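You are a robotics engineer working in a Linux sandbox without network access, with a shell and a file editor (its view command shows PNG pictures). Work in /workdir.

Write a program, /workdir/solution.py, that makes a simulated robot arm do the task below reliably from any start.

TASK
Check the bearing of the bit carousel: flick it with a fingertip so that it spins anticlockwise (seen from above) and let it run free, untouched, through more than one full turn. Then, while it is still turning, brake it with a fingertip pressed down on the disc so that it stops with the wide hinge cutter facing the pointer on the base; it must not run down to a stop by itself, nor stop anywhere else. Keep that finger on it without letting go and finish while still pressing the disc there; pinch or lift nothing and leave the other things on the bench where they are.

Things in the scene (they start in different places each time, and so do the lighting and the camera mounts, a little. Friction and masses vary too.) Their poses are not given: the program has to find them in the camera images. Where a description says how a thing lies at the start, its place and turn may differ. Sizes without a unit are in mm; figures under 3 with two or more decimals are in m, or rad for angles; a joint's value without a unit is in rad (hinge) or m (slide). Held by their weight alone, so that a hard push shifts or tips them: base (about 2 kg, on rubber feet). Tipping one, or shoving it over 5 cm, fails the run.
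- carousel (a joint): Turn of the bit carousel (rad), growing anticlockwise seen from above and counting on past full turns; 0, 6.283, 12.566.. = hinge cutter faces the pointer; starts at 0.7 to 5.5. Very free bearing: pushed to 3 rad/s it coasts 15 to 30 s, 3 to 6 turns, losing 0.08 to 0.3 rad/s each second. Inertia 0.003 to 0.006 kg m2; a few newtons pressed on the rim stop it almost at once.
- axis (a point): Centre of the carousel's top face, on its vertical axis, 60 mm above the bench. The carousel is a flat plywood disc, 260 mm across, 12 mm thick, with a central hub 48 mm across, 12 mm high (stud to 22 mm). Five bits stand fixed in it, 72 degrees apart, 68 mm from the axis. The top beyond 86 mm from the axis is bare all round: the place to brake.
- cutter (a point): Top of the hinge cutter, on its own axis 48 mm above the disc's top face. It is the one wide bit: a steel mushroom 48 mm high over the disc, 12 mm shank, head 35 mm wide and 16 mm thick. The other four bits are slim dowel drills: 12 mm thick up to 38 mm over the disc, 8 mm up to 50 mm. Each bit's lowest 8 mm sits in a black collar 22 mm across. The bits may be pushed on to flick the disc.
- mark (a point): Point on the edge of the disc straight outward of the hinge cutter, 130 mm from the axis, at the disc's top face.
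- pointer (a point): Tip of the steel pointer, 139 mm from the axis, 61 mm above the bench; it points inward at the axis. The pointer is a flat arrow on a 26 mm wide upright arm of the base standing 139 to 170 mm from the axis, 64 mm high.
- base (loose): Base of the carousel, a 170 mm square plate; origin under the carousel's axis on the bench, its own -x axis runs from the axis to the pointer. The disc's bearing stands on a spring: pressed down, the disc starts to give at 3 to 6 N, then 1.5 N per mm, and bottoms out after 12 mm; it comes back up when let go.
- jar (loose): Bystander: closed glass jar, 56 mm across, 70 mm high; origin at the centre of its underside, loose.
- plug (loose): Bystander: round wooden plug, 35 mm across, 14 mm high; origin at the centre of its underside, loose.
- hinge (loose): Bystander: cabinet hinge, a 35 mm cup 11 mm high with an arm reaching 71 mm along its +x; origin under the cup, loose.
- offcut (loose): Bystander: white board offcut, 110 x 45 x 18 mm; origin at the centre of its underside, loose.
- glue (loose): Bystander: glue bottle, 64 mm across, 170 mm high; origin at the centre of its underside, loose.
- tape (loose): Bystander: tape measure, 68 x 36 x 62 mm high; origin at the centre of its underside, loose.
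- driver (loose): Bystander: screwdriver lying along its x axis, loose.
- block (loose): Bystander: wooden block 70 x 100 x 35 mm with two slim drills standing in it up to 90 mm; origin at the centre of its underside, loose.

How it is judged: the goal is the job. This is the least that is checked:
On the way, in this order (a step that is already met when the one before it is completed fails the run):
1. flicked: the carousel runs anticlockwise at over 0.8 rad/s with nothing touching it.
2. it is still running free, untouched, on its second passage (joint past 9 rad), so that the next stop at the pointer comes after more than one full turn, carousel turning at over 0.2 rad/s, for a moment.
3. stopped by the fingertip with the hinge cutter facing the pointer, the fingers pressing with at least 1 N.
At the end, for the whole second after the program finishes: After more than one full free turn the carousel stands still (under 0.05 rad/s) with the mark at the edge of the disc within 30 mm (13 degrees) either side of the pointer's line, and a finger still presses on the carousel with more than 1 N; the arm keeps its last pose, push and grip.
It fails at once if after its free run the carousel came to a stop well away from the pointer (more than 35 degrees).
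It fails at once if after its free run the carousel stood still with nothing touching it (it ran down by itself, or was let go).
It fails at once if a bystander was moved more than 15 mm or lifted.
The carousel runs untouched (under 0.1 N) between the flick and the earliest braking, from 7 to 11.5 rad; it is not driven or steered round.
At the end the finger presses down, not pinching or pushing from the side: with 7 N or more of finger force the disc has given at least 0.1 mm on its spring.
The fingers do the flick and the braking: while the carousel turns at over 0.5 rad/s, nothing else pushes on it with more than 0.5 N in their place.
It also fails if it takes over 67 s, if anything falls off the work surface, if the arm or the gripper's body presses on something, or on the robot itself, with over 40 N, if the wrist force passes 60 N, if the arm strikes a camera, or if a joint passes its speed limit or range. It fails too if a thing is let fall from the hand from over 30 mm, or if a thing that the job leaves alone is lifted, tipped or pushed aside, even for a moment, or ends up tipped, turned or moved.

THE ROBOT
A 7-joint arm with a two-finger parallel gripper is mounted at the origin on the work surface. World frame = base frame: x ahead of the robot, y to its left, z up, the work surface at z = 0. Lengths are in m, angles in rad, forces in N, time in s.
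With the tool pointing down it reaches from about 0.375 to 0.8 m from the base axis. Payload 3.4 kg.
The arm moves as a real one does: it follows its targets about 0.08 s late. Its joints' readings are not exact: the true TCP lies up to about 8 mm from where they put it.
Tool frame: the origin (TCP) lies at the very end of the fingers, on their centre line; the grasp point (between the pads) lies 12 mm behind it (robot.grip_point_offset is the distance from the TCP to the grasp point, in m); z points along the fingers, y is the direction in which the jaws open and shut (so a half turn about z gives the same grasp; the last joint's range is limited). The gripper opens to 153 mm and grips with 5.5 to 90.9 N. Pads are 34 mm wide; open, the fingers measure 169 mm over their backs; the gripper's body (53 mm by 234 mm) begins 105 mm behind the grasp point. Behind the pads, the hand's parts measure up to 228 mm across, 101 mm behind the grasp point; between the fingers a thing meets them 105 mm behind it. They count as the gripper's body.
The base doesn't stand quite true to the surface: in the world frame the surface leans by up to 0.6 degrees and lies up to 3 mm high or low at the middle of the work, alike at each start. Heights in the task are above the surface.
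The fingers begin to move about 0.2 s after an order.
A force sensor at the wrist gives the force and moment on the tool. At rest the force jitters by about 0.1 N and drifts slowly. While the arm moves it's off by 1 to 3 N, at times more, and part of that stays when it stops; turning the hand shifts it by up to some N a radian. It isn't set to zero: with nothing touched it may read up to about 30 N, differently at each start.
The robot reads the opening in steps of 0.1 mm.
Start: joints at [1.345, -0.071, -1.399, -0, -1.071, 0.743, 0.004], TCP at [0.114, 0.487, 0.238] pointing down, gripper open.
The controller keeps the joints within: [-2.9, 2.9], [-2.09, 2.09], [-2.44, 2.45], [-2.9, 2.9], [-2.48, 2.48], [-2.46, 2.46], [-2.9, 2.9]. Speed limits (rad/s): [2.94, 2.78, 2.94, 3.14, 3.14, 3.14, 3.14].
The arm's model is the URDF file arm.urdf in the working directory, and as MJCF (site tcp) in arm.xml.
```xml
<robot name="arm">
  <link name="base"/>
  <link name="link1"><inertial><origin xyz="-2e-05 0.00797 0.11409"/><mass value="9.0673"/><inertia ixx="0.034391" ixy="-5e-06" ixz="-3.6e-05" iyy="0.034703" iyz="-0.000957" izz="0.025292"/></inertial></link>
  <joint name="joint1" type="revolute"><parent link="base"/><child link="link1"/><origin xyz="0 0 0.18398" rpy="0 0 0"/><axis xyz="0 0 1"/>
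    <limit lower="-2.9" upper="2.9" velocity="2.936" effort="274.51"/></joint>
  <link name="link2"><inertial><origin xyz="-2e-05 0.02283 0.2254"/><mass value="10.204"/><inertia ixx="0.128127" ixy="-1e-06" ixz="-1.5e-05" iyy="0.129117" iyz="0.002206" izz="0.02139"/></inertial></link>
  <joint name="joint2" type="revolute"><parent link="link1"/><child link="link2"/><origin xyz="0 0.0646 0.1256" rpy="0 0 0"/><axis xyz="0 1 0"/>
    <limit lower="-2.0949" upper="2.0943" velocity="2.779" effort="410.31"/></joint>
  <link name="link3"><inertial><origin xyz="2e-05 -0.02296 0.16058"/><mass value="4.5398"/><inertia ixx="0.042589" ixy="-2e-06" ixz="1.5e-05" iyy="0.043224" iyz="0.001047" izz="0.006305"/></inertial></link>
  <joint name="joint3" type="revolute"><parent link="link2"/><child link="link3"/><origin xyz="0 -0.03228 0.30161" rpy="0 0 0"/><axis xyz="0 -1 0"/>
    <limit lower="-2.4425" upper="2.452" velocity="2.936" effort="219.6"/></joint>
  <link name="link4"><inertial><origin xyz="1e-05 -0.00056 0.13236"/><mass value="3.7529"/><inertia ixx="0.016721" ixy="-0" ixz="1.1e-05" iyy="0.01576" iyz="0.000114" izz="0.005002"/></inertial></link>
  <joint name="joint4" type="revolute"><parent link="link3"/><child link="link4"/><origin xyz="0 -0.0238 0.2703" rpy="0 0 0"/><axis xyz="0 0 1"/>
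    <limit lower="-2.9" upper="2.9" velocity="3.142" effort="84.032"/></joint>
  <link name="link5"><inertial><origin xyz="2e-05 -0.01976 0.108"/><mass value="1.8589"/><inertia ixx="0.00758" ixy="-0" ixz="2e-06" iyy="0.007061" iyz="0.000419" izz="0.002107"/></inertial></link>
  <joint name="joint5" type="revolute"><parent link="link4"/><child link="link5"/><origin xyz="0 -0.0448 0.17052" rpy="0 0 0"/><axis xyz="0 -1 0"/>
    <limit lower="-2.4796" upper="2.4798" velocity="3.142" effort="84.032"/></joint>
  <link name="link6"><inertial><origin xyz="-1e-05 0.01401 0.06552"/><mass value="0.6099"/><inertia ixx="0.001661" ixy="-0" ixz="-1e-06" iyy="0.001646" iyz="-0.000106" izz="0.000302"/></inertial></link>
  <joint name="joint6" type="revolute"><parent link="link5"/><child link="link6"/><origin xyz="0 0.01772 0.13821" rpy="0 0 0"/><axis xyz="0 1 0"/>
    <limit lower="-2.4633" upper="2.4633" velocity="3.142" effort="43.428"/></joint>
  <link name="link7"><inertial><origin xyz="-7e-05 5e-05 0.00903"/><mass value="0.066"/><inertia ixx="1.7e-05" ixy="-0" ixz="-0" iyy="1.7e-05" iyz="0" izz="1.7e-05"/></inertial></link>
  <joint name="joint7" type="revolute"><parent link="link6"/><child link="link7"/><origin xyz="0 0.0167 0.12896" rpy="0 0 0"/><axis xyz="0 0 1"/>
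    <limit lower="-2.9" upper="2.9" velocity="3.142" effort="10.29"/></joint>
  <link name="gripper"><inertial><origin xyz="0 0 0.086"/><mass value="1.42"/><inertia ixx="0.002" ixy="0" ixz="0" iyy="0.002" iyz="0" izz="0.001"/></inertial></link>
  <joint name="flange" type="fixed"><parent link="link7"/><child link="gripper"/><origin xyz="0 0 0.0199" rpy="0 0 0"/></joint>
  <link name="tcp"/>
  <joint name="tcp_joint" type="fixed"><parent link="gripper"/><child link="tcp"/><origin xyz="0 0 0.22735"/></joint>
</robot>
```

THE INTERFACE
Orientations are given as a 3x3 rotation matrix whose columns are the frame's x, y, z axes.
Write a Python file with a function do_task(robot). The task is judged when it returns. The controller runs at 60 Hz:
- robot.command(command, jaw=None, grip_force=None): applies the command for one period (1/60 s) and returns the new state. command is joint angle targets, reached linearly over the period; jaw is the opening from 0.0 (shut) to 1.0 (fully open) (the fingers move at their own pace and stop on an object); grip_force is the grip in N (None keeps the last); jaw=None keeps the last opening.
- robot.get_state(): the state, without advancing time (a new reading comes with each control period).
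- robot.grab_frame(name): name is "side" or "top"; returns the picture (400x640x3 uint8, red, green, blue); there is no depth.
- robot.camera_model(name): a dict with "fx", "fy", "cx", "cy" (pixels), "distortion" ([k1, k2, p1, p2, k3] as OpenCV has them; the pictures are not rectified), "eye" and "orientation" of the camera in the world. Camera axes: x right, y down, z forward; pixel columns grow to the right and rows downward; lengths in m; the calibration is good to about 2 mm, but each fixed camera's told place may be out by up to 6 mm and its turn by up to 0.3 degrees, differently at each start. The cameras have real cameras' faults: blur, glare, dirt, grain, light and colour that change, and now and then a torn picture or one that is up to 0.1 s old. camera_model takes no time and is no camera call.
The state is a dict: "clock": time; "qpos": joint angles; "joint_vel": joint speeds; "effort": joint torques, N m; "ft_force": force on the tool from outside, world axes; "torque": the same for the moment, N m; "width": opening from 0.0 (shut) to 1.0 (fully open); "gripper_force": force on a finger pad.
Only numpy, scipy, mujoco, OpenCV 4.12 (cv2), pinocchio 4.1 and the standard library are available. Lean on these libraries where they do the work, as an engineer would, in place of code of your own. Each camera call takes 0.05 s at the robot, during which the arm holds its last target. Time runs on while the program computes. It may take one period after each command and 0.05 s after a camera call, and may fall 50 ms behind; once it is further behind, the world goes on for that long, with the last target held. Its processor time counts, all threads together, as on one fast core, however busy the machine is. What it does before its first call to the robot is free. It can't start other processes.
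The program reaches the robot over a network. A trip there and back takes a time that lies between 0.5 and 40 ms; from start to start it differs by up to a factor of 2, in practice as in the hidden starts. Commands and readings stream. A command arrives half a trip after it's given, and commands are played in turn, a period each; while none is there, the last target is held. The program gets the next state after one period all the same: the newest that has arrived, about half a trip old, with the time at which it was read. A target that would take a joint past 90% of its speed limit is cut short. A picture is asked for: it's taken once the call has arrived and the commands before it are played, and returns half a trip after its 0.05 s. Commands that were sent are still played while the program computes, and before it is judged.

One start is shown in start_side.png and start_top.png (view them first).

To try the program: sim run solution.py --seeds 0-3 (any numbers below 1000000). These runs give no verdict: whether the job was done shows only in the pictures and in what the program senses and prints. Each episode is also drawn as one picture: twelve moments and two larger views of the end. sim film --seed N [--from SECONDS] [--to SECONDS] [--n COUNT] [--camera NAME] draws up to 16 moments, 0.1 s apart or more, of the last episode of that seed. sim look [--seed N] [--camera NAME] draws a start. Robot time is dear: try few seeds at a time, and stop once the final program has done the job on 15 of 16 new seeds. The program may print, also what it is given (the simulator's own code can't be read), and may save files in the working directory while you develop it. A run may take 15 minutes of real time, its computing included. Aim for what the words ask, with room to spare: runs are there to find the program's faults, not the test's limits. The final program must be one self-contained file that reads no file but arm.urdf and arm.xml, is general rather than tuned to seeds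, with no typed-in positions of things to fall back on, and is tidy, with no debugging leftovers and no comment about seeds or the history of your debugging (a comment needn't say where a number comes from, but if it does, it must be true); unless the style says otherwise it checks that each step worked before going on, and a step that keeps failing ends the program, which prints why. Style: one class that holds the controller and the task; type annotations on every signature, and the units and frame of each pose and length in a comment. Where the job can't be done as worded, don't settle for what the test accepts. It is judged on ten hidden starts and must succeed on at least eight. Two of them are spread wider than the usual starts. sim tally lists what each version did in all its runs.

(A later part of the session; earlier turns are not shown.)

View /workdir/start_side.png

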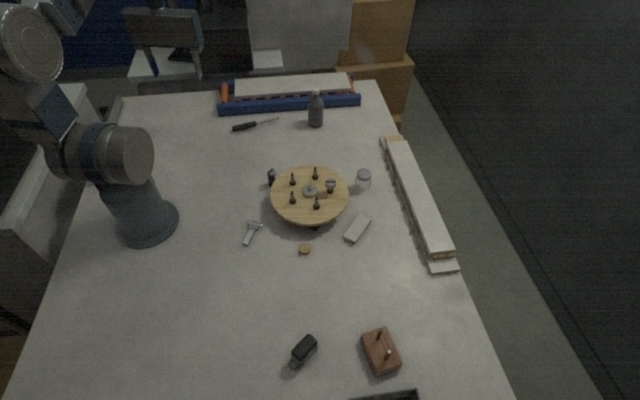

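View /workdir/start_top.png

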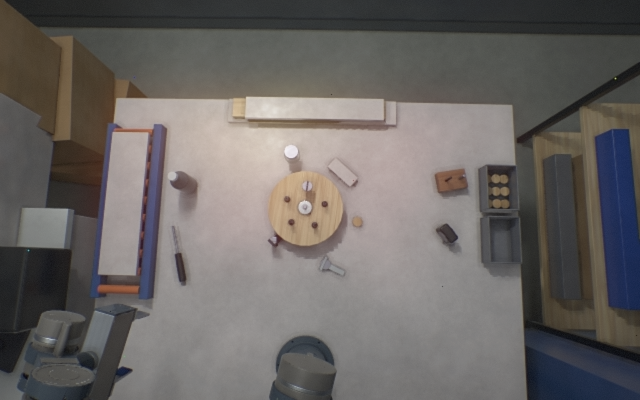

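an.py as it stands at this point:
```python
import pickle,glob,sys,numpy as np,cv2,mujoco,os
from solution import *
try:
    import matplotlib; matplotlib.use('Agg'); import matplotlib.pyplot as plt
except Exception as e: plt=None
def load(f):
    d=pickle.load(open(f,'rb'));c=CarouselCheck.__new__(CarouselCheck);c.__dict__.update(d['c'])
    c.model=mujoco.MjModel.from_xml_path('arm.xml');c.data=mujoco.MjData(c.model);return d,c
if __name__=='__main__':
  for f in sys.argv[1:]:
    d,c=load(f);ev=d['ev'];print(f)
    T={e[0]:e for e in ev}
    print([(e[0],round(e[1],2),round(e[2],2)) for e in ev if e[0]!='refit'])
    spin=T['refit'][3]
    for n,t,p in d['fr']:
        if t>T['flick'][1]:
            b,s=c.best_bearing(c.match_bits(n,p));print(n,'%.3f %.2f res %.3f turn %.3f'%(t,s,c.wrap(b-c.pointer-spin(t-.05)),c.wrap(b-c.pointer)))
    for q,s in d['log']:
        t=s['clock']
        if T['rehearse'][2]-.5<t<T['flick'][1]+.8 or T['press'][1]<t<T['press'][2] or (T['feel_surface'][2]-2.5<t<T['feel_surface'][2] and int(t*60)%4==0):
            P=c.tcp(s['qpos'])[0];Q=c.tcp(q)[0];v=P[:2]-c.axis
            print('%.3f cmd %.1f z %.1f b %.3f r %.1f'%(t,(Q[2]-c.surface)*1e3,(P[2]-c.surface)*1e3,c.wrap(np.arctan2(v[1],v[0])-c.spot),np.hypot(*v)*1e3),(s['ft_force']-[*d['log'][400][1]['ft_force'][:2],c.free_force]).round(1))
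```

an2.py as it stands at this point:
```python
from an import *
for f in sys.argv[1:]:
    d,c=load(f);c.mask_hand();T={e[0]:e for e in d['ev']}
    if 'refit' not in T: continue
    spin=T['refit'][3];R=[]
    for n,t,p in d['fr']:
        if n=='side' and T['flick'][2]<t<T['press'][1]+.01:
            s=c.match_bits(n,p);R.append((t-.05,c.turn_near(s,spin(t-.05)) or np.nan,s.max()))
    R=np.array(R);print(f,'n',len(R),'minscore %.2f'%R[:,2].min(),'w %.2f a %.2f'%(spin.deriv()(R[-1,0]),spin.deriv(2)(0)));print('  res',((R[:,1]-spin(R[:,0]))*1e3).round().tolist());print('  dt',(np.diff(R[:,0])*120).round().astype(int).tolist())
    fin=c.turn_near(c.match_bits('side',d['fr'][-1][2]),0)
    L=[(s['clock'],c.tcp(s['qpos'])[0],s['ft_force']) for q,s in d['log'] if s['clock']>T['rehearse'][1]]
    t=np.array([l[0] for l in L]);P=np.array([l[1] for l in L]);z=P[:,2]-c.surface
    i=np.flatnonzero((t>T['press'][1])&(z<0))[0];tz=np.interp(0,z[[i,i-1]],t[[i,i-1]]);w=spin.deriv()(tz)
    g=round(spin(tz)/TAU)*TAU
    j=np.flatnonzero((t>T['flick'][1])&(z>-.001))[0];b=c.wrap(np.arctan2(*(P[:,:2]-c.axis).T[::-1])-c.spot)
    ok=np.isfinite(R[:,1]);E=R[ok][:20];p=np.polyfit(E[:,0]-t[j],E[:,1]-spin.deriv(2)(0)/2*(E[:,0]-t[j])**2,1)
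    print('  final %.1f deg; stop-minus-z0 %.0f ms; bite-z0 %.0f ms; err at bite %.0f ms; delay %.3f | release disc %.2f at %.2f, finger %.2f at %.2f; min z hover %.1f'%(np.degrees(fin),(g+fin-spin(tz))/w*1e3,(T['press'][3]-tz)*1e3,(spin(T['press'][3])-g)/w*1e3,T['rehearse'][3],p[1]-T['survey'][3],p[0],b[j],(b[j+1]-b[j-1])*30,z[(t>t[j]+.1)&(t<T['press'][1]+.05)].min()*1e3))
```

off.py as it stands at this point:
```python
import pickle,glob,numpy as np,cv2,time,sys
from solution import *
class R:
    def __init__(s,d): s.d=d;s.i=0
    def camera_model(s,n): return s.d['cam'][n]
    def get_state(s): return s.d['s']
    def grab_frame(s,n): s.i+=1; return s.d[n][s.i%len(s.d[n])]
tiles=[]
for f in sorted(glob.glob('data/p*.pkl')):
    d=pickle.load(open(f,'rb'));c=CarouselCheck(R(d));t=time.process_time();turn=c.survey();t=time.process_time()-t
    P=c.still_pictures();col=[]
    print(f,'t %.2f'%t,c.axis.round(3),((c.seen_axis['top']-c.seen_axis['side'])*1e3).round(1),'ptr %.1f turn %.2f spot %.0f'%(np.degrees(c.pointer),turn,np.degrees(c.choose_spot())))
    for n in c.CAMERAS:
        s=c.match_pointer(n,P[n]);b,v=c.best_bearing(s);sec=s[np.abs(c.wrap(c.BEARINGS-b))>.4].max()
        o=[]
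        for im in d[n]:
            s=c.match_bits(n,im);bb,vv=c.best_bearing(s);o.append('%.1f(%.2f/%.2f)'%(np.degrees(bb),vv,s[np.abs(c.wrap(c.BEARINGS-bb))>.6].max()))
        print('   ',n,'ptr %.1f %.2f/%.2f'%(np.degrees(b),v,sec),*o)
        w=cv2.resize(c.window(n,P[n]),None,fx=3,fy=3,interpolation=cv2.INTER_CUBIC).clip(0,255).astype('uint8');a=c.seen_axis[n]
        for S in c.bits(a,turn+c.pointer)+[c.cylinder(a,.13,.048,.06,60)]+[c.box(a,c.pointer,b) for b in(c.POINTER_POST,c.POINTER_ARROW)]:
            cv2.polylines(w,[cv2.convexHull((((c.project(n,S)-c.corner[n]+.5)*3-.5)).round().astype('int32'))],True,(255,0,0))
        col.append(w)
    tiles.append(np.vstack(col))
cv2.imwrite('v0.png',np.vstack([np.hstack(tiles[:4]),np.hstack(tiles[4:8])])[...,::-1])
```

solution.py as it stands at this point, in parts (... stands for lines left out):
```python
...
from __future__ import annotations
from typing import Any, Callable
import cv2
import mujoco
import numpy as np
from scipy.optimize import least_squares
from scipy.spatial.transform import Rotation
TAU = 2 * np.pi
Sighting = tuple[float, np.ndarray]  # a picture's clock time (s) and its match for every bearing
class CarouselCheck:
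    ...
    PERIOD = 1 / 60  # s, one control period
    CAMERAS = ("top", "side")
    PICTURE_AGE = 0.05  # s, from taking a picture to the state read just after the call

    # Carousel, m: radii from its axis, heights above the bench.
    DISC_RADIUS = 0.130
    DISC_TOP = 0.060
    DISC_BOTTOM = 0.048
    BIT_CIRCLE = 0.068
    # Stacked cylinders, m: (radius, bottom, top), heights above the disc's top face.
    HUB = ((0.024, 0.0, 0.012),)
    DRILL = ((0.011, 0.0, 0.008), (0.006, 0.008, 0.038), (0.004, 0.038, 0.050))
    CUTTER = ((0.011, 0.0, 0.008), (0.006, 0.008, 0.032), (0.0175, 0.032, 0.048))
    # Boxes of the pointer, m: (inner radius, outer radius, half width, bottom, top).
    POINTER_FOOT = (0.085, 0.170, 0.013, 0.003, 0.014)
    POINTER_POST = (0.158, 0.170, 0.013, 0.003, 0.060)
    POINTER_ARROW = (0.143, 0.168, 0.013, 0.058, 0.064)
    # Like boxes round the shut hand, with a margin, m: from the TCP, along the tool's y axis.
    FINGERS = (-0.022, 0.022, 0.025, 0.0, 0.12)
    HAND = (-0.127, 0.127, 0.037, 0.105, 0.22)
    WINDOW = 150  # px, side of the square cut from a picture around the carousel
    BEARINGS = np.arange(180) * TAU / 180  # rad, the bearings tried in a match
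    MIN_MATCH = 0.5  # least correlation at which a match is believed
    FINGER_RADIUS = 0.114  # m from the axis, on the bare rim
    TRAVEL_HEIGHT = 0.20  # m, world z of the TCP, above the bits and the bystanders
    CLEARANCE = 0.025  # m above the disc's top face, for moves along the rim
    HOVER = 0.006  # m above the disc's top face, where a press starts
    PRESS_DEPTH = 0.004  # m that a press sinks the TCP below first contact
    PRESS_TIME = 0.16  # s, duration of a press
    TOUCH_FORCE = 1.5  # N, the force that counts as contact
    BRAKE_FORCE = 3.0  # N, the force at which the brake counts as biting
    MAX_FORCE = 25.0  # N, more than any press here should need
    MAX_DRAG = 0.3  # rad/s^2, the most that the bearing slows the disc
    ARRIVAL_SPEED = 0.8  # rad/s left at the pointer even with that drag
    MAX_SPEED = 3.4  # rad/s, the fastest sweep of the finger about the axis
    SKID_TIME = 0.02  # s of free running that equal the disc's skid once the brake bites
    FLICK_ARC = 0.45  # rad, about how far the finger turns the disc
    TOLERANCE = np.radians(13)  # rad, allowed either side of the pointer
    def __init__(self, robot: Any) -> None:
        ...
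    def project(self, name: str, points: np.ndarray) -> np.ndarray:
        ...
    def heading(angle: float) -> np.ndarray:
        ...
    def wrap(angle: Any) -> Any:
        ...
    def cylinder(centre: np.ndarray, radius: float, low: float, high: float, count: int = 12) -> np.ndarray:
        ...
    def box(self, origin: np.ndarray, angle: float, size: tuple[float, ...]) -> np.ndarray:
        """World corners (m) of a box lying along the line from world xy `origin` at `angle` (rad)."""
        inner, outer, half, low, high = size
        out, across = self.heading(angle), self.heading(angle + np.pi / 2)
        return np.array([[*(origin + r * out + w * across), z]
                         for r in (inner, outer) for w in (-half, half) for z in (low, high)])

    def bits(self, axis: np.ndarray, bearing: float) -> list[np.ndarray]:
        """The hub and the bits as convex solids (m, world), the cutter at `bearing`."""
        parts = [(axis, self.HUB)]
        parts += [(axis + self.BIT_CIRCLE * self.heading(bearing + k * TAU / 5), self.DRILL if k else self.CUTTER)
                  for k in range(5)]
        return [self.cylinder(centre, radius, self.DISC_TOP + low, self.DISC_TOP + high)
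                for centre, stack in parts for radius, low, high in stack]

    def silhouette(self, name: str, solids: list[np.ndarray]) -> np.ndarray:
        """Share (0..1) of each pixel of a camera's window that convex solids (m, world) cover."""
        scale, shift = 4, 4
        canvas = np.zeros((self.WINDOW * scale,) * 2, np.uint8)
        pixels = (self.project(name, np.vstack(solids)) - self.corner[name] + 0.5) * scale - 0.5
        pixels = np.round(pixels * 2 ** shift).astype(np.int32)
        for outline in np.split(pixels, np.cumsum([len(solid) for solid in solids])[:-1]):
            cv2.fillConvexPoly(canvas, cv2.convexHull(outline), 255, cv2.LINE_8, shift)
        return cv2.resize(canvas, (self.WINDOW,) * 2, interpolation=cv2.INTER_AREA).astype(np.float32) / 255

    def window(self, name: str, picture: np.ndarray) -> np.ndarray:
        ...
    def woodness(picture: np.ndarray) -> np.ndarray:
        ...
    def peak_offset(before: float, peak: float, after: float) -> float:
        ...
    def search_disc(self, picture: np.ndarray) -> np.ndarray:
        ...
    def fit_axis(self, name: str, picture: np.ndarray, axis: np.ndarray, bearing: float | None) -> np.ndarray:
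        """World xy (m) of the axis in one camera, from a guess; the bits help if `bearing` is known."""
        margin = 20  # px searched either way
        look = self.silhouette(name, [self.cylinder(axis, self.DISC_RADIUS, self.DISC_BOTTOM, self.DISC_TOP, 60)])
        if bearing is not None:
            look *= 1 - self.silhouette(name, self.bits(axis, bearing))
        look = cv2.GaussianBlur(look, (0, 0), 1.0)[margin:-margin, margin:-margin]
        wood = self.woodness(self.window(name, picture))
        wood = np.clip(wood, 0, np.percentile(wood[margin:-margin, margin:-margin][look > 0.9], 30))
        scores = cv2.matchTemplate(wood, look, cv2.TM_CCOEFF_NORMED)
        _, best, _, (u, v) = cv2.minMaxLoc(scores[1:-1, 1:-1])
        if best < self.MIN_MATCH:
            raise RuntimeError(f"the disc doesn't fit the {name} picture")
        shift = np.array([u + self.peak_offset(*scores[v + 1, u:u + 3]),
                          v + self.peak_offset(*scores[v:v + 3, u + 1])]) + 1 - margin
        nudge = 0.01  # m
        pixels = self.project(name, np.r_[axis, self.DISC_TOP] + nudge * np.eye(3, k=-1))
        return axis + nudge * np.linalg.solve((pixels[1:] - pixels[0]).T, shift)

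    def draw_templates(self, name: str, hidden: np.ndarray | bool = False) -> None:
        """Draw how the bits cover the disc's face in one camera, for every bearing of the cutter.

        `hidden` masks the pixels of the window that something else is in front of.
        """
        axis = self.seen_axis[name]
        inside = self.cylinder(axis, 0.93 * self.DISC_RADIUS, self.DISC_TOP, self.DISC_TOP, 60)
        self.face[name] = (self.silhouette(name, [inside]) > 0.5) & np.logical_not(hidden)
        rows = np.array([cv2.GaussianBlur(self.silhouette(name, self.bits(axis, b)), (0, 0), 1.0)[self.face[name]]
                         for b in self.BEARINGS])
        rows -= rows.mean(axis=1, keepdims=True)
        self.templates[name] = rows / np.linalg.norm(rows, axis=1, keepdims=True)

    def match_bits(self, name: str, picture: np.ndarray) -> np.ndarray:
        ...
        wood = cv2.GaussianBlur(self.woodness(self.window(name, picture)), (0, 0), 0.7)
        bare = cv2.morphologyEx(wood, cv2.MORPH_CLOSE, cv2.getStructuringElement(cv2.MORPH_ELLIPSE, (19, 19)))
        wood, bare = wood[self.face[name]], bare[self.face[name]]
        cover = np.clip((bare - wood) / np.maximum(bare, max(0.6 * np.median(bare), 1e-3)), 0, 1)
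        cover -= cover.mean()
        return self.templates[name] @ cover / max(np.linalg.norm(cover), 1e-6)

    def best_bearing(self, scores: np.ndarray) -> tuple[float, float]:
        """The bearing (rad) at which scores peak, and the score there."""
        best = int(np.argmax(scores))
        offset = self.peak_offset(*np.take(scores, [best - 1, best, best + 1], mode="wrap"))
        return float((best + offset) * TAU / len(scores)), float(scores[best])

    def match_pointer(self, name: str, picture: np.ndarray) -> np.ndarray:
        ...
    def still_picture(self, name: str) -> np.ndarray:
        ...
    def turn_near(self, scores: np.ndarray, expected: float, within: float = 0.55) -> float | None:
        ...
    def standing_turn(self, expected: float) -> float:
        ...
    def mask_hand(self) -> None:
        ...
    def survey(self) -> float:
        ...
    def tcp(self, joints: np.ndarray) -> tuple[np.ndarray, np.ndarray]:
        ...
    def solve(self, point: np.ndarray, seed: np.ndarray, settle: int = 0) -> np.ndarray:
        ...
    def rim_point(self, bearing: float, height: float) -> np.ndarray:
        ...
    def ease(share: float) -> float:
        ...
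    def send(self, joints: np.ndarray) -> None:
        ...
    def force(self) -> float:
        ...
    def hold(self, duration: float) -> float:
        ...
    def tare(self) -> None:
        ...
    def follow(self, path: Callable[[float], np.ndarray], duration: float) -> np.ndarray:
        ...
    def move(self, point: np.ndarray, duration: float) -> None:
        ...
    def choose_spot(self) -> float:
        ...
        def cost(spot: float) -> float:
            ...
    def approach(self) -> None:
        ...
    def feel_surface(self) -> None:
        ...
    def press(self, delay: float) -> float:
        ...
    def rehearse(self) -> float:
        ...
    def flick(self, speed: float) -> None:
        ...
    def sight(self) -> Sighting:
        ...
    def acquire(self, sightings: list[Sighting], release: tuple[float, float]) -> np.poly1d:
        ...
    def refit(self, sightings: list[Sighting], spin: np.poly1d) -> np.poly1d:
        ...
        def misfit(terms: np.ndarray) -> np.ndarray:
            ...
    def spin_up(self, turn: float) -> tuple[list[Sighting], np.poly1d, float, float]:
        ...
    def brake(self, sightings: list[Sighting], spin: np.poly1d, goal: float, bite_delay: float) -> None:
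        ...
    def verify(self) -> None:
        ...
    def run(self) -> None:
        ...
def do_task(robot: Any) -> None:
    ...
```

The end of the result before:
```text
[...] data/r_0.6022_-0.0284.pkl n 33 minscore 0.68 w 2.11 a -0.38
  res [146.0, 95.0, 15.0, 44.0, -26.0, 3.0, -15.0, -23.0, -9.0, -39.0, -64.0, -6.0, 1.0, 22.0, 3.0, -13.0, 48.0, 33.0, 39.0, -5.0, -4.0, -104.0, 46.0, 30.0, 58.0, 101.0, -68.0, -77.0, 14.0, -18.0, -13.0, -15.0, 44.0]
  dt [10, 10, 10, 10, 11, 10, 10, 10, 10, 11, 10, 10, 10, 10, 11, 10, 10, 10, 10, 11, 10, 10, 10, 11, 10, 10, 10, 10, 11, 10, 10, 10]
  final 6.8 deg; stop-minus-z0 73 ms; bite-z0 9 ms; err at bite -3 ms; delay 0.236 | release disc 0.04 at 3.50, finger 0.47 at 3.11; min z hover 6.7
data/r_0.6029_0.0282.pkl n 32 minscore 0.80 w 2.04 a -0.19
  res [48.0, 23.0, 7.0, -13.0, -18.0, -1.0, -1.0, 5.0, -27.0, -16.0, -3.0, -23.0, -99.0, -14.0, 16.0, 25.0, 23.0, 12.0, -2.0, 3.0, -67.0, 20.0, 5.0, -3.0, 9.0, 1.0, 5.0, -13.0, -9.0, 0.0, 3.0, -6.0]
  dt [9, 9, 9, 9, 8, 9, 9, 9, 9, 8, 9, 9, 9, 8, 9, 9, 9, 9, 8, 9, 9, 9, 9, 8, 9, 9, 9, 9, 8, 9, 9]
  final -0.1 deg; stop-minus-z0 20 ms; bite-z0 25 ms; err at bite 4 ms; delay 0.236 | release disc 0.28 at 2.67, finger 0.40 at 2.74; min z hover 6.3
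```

```bash
cd /workdir; cat > ov2.py <<'E'
from an import *
rows=[]
for f,idx in (('data/r_0.5612_-0.0791.pkl',[3,11,24,29,37,41]),('data/r_0.6022_-0.0284.pkl',[10,16,21,24,25,27])):
    d,c=load(f);T={e[0]:e for e in d['ev']};S=[x for x in d['fr'] if x[1]>T['flick'][2]];r=[];r2=[]
    for n,t,p in [S[i] for i in idx]:
        b=c.turn_near(c.match_bits(n,p),T['refit'][3](t-.05))+c.pointer
        W=c.window(n,p);up=lambda x:cv2.resize(x[35:115,35:115],None,fx=4,fy=4,interpolation=cv2.INTER_CUBIC)
        w=cv2.normalize(up(W),None,0,255,cv2.NORM_MINMAX).astype('uint8');a=c.seen_axis[n]
        for X in c.bits(a,b)[1::3]+c.bits(a,b)[:1]:
            cv2.polylines(w,[cv2.convexHull((((c.project(n,X)-c.corner[n]-35+.5)*4-.5)).round().astype('int32'))],True,(255,0,0))
        r.append(w);r2.append(np.dstack([cv2.normalize(up(c.woodness(W)*(.5+.5*c.face[n])),None,0,255,cv2.NORM_MINMAX).astype('uint8')]*3))
    rows+=[np.hstack(r),np.hstack(r2)]
cv2.imwrite('v0.png',np.vstack(rows)[...,::-1])
E
python3 ov2.py
```

View /workdir/v0.png

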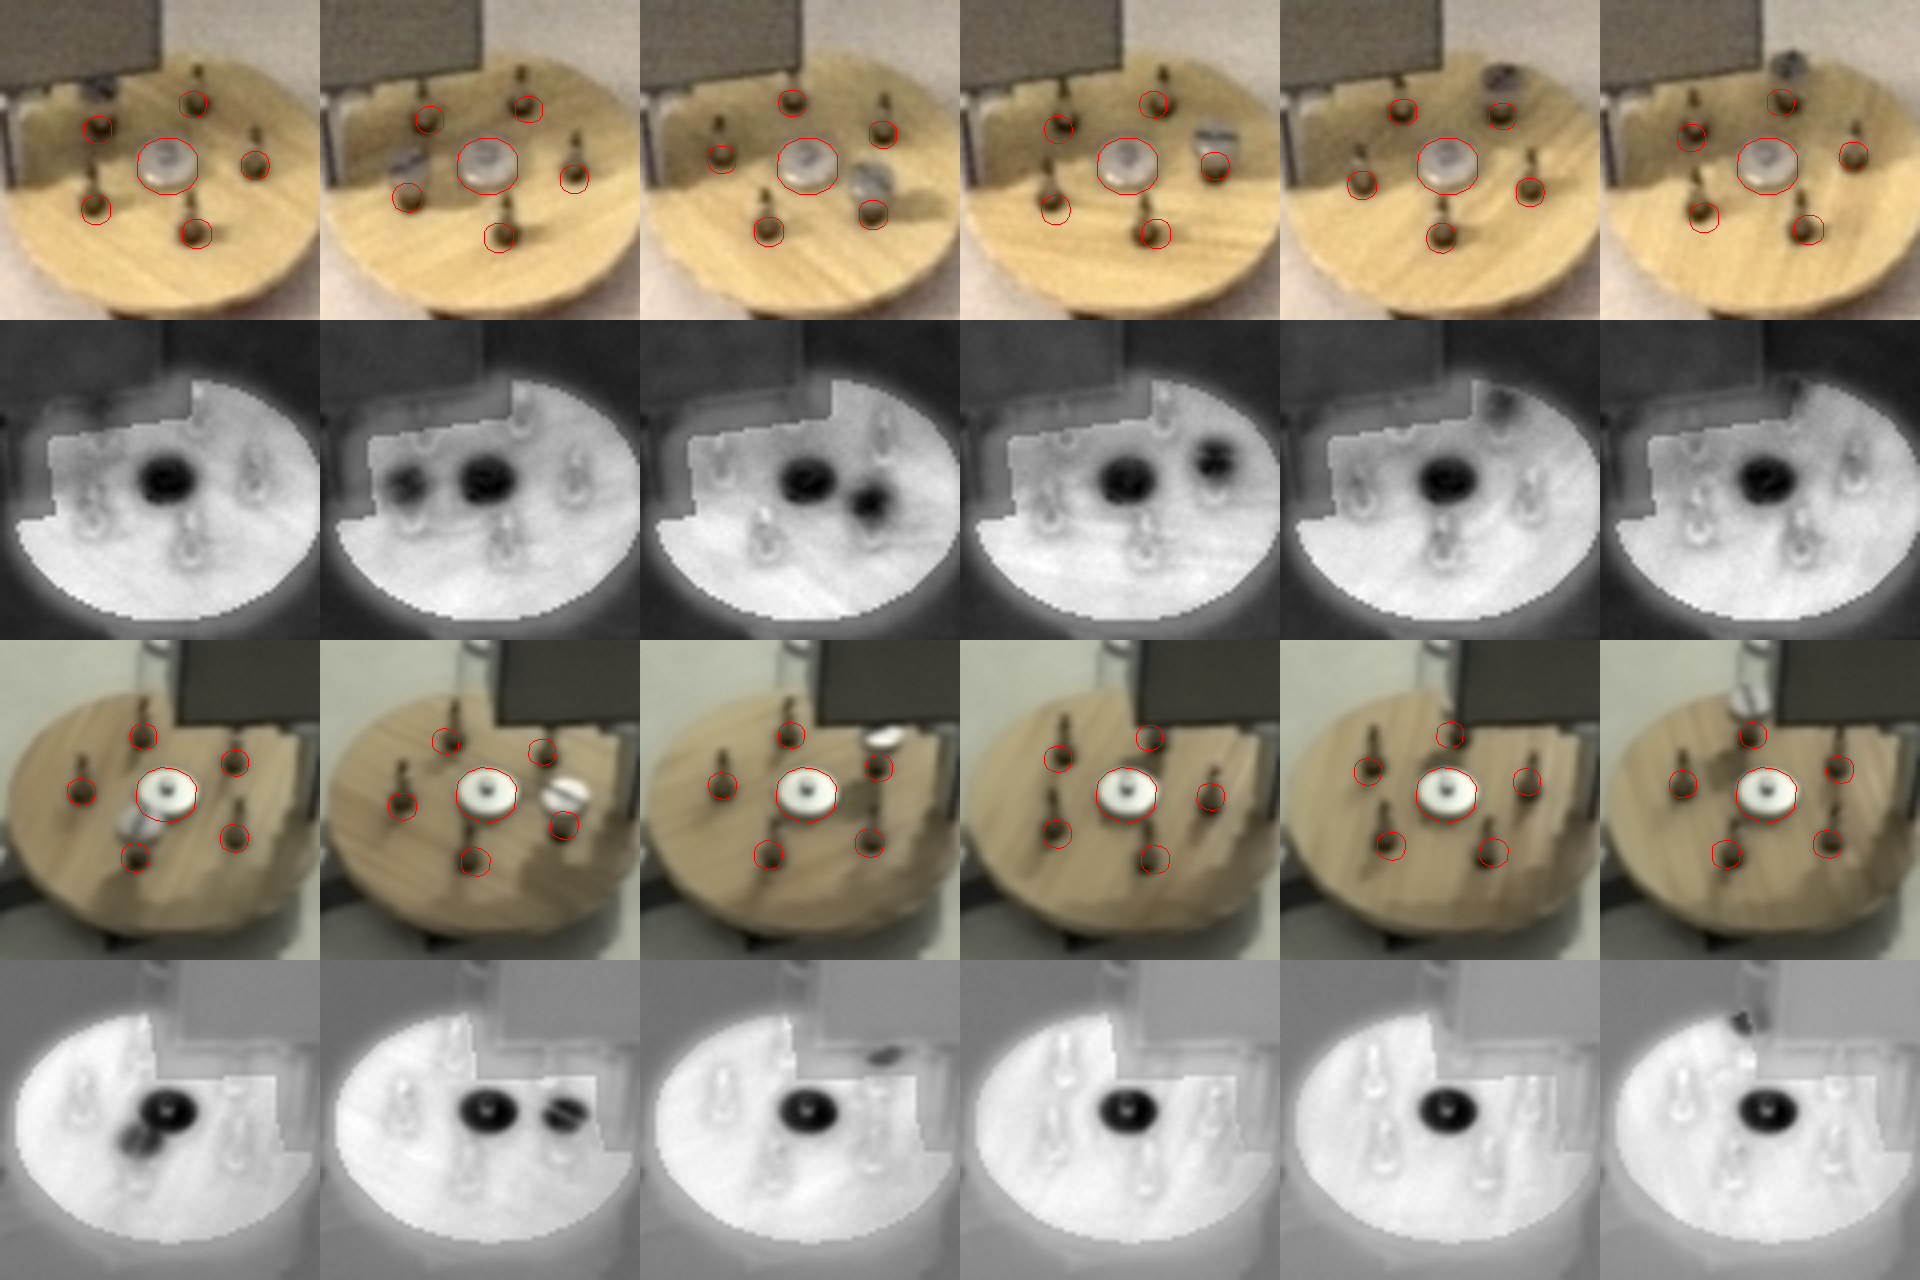

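```bash
cd /workdir; python3 - <<'E'
s=open('solution.py').read()
a=s.index("        rows = np.array([cv2.GaussianBlur(self.silh");b=s.index("    def best_bearing")
s=s[:a]+'''        dark_rows, steel_rows = [], []
        for bearing in self.BEARINGS:
            slim, wide = (self.silhouette(name, solids) for solids in self.bits(axis, bearing))
            dark_rows.append(cv2.GaussianBlur(slim * (1 - wide), (0, 0), 0.8)[self.face[name]])
            steel_rows.append(cv2.GaussianBlur(wide, (0, 0), 1.5)[self.face[name]])
        self.templates[name] = self.features(np.array(dark_rows), np.array(steel_rows))

    @staticmethod
    def features(dark: np.ndarray, steel: np.ndarray) -> np.ndarray:
        """Two cues over the disc's face, joined so that a dot product is their mean correlation."""
        cues = [cue - cue.mean(axis=-1, keepdims=True) for cue in (dark, steel)]
        return np.hstack([cue / np.sqrt(2 * np.sum(cue ** 2, axis=-1, keepdims=True) + 1e-9) for cue in cues])

    def dips(self, name: str, image: np.ndarray, size: int) -> np.ndarray:
        """How far (0..1) each pixel of the disc's face lies below the wood within `size` (px) around it."""
        bare = cv2.morphologyEx(image, cv2.MORPH_CLOSE, cv2.getStructuringElement(cv2.MORPH_ELLIPSE, (size, size)))
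        image, bare = image[self.face[name]], bare[self.face[name]]
        return np.clip((bare - image) / np.maximum(bare, max(0.6 * np.median(bare), 1e-3)), 0, 1)

    def match_bits(self, name: str, picture: np.ndarray) -> np.ndarray:
        """Correlation of a picture with the bits, for every bearing of the cutter.

        The dark collars and drills are sharp and fix the angle; the cutter's grey head tells the five apart.
        """
        window = self.window(name, picture)
        dark = self.dips(name, window[..., :2].mean(axis=2), 11) ** 2
        steel = self.dips(name, cv2.GaussianBlur(self.woodness(window), (0, 0), 0.7), 19)
        return self.templates[name] @ self.features(dark, steel)

'''+s[b:]
a=s.index("    def bits(self");b=s.index("    def silhouette")
s=s[:a]+'''    def bits(self, axis: np.ndarray, bearing: float) -> tuple[list[np.ndarray], list[np.ndarray]]:
        """The slim and the wide parts on the disc as convex solids (m, world), the cutter at `bearing`."""
        def solid(centre: np.ndarray, size: tuple[float, ...]) -> np.ndarray:
            return self.cylinder(centre, *size) + [0, 0, self.DISC_TOP]

        cutter, *drills = (axis + self.BIT_CIRCLE * self.heading(bearing + k * TAU / 5) for k in range(5))
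        slim = [solid(centre, size) for centre in (cutter, *drills) for size in (self.COLLAR, self.SHANK)]
        slim += [solid(centre, self.DRILL_TIP) for centre in drills]
        return slim, [solid(axis, self.HUB), solid(cutter, self.CUTTER_HEAD)]

'''+s[b:]
a=s.index("    # Stacked cyl");b=s.index("    # Boxes of")
s=s[:a]+'''    # Cylinders, m: (radius, bottom, top), heights above the disc's top face.
    HUB = (0.024, 0.0, 0.012)
    COLLAR = (0.011, 0.0, 0.008)
    SHANK = (0.006, 0.008, 0.038)
    DRILL_TIP = (0.004, 0.038, 0.050)
    CUTTER_HEAD = (0.0175, 0.032, 0.048)
'''+s[b:]
s=s.replace("look *= 1 - self.silhouette(name, self.bits(axis, bearing))","look *= 1 - self.silhouette(name, self.bits(axis, bearing)[1])")
open('solution.py','w').write(s)
E
sed -i 's/c.bits(a,turn+c.pointer)/sum(c.bits(a,turn+c.pointer),[])/; s/P=c.still_pictures()/P={n:c.still_picture(n) for n in c.CAMERAS}/' off.py; python3 off.py
cat > an3.py <<'E'
from an import *
for f in sys.argv[1:]:
    d,c=load(f);c.mask_hand();T={e[0]:e for e in d['ev']}
    if 'refit' not in T: continue
    spin=T['refit'][3];S=[(t-.05,c.match_bits(n,p)) for n,t,p in d['fr'] if n=='side' and T['flick'][2]<t<T['press'][1]+.01]
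    for i in range(3): spin=c.refit(S,spin)
    R=np.array([(t,c.turn_near(s,spin(t)) or np.nan,s.max(),abs(c.wrap(c.best_bearing(s)[0]-c.pointer-spin(t)))>.6) for t,s in S])
    print(f,'n',len(R),'minscore %.2f'%R[:,2].min(),'misid',R[:,3].sum(),'w %.2f a %.2f'%(spin.deriv()(R[-1,0]),spin.deriv(2)(0)));print('  res',*((R[:,1]-spin(R[:,0]))*1e3).round().astype(int))
    fin=c.turn_near(c.match_bits('side',d['fr'][-1][2]),0)
    L=[(s['clock'],c.tcp(s['qpos'])[0],s['ft_force']) for q,s in d['log'] if s['clock']>T['rehearse'][1]]
    t=np.array([l[0] for l in L]);P=np.array([l[1] for l in L]);z=P[:,2]-c.surface
    def z0(t0):
        i=np.flatnonzero((t>t0)&(z<0))[0];return np.interp(0,z[[i,i-1]],t[[i,i-1]])
    tz=z0(T['press'][1]);w=spin.deriv()(tz);p0=[e for e in d['ev'] if e[0]=='press'][0]
    g=round(spin(tz)/TAU)*TAU
    j=np.flatnonzero((t>T['flick'][1])&(z>-.001))[0];b=c.wrap(np.arctan2(*(P[:,:2]-c.axis).T[::-1])-c.spot)
    print('  final %.1f deg; stop-z0 %.0f ms; bite-z0 %.0f ms; z0 delay real %.3f reh %.3f bite reh %.3f | release disc %.2f at %.2f, finger %.2f at %.2f cmd %.2f; min hover %.1f'%(np.degrees(fin),(g+fin-spin(tz))/w*1e3,(T['press'][3]-tz)*1e3,tz-T['press'][1]-T['press'][4][0],z0(p0[1])-p0[1]-.2,T['rehearse'][3],spin(t[j])-T['survey'][3],spin.deriv()(t[j]),b[j],(b[j+1]-b[j-1])*30,T['flick'][4][0],z[(t>t[j]+.1)&(t<T['press'][1]+.05)].min()*1e3))
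E
python3 an3.py old/r_* data/r_*
```

```text
data/p0_1021.pkl t 2.71 [0.603 0.028] [-3.8 -2. ] ptr 104.9 turn 3.59 spot 348
    top ptr 105.6 0.93/0.24 310.4(0.85/0.68) 310.4(0.85/0.68) 310.4(0.85/0.68) 310.4(0.85/0.68)
    side ptr 104.4 0.94/0.19 310.7(0.72/0.60) 310.7(0.72/0.60) 310.7(0.72/0.60) 310.7(0.72/0.59)
data/p1_1023.pkl t 2.74 [0.571 0.063] [-3.1 12.3] ptr 262.0 turn 2.20 spot 168
    top ptr 262.0 0.60/0.18 28.1(0.85/0.69) 28.1(0.85/0.69) 28.1(0.85/0.69) 28.1(0.85/0.69)
    side ptr 262.1 0.38/0.14 28.0(0.78/0.70) 28.0(0.78/0.70) 28.0(0.78/0.70) 28.0(0.78/0.70)
data/p2_1022.pkl t 2.54 [ 0.602 -0.029] [-2.3 -0.4] ptr 196.2 turn 1.13 spot 348
    top ptr 195.4 0.40/0.24 261.1(0.88/0.67) 261.1(0.88/0.67) 261.1(0.88/0.67) 261.1(0.88/0.68)
    side ptr 196.7 0.83/0.24 261.3(0.87/0.73) 261.3(0.87/0.73) 261.3(0.87/0.73) 261.3(0.87/0.73)
data/p3_1018.pkl t 2.71 [ 0.541 -0.041] [3.  3.6] ptr 91.0 turn 4.61 spot 352
    top ptr 91.1 0.28/0.18 355.0(0.74/0.70) 354.9(0.73/0.70) 354.9(0.74/0.70) 354.9(0.74/0.70)
    side ptr 90.9 0.87/0.12 355.2(0.85/0.70) 355.2(0.85/0.70) 355.2(0.85/0.70) 355.2(0.85/0.70)
data/p4_2472.pkl t 2.64 [ 0.561 -0.079] [-0.5  8.9] ptr 102.5 turn 3.63 spot 168
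    top ptr 103.4 0.53/0.15 310.2(0.86/0.68) 310.1(0.87/0.68) 310.2(0.87/0.68) 310.1(0.87/0.68)
    side ptr 102.2 0.89/0.17 310.7(0.87/0.70) 310.7(0.87/0.70) 310.7(0.87/0.70) 310.7(0.87/0.70)
data/p5_2589.pkl t 2.65 [0.605 0.017] [ 0.4 -1.2] ptr 141.3 turn 0.94 spot 348
    top ptr 141.4 0.65/0.30 195.1(0.86/0.68) 195.1(0.86/0.68) 195.1(0.86/0.68) 195.1(0.86/0.68)
    side ptr 141.1 0.96/0.13 195.5(0.88/0.71) 195.4(0.88/0.71) 195.4(0.88/0.71) 195.4(0.88/0.71)
data/p6_2657.pkl t 2.58 [ 0.563 -0.029] [-1.9 -5.8] ptr 157.6 turn 5.43 spot 350
    top ptr 157.3 0.71/0.25 108.8(0.84/0.67) 108.8(0.84/0.67) 108.8(0.84/0.67) 108.9(0.84/0.67)
    side ptr 158.0 0.89/0.19 108.6(0.79/0.69) 108.7(0.79/0.70) 108.7(0.80/0.70) 108.7(0.79/0.69)
data/p7_2660.pkl t 2.66 [0.584 0.186] [ 2.5 -1.9] ptr 129.7 turn 2.14 spot 168
    top ptr 130.4 0.77/0.25 252.6(0.87/0.68) 252.6(0.87/0.68) 252.6(0.87/0.68) 252.6(0.87/0.68)
    side ptr 128.6 0.74/0.22 252.4(0.86/0.77) 252.4(0.86/0.78) 252.4(0.86/0.78) 252.4(0.87/0.78)
old/r_0.5410_-0.0411.pkl n 7 minscore 0.84 misid 0.0 w 2.33 a -0.16
  res 9 -6 -13 17 -13 7 0
  final -6.0 deg; stop-z0 1 ms; bite-z0 21 ms; z0 delay real 0.257 reh 0.235 bite reh 0.270 | release disc 0.35 at 2.71, finger 0.38 at 2.63 cmd 2.27; min hover 6.4
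old/r_0.5715_0.0634.pkl n 15 minscore 0.74 misid 0.0 w 1.96 a -0.17
  res 8 -2 -23 10 -15 6 7 -8 7 -8 4 5 -12 13 -5
  final -0.6 deg; stop-z0 21 ms; bite-z0 39 ms; z0 delay real 0.249 reh 0.233 bite reh 0.258 | release disc 0.45 at 2.62, finger 0.43 at 2.58 cmd 2.57; min hover 6.5
data/r_0.5612_-0.0791.pkl n 42 minscore 0.79 misid 3.0 w 1.54 a -0.17
  res 5 23 22 5 0 12 9 -5 -13 4 1 -19 -10 0 4 -14 -14 0 7 -5 5 18 14 -1 -4 -5 16 0 -3 -1 17 -2 -5 -6 10 -6 -7 -5 9 2 8 -58
  final 0.7 deg; stop-z0 12 ms; bite-z0 26 ms; z0 delay real 0.222 reh 0.208 bite reh 0.242 | release disc 0.36 at 2.23, finger 0.40 at 2.28 cmd 2.39; min hover 6.1
data/r_0.5630_-0.0288.pkl n 20 minscore 0.80 misid 3.0 w 2.11 a -0.15
  res 2 2 3 -10 2 5 0 3 -66 1 -1 -1 -53 7 4 3 -2 -1 -2 4
  final 3.8 deg; stop-z0 8 ms; bite-z0 32 ms; z0 delay real 0.239 reh 0.219 bite reh 0.206 | release disc 0.45 at 2.48, finger 0.38 at 2.50 cmd 2.16; min hover 6.6
data/r_0.6022_-0.0284.pkl n 33 minscore 0.78 misid 0.0 w 2.30 a -0.22
  res -6 11 -1 10 1 -19 -5 -1 0 -11 -28 -3 14 8 11 6 10 1 6 12 3 -7 -5 -2 -27 -2 -8 -3 2 -18 1 5 17
  final 10.8 deg; stop-z0 26 ms; bite-z0 9 ms; z0 delay real 0.244 reh 0.220 bite reh 0.236 | release disc 0.43 at 3.13, finger 0.47 at 3.11 cmd 2.69; min hover 6.7
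data/r_0.6029_0.0282.pkl n 32 minscore 0.79 misid 0.0 w 2.05 a -0.16
  res 16 6 -1 -19 -11 6 4 6 -15 -11 3 2 -81 -14 10 10 14 -4 -11 13 -59 10 -8 -9 10 9 18 -3 -9 3 5 -16
  final -0.2 deg; stop-z0 13 ms; bite-z0 25 ms; z0 delay real 0.235 reh 0.211 bite reh 0.236 | release disc 0.38 at 2.60, finger 0.40 at 2.74 cmd 2.40; min hover 6.3
```

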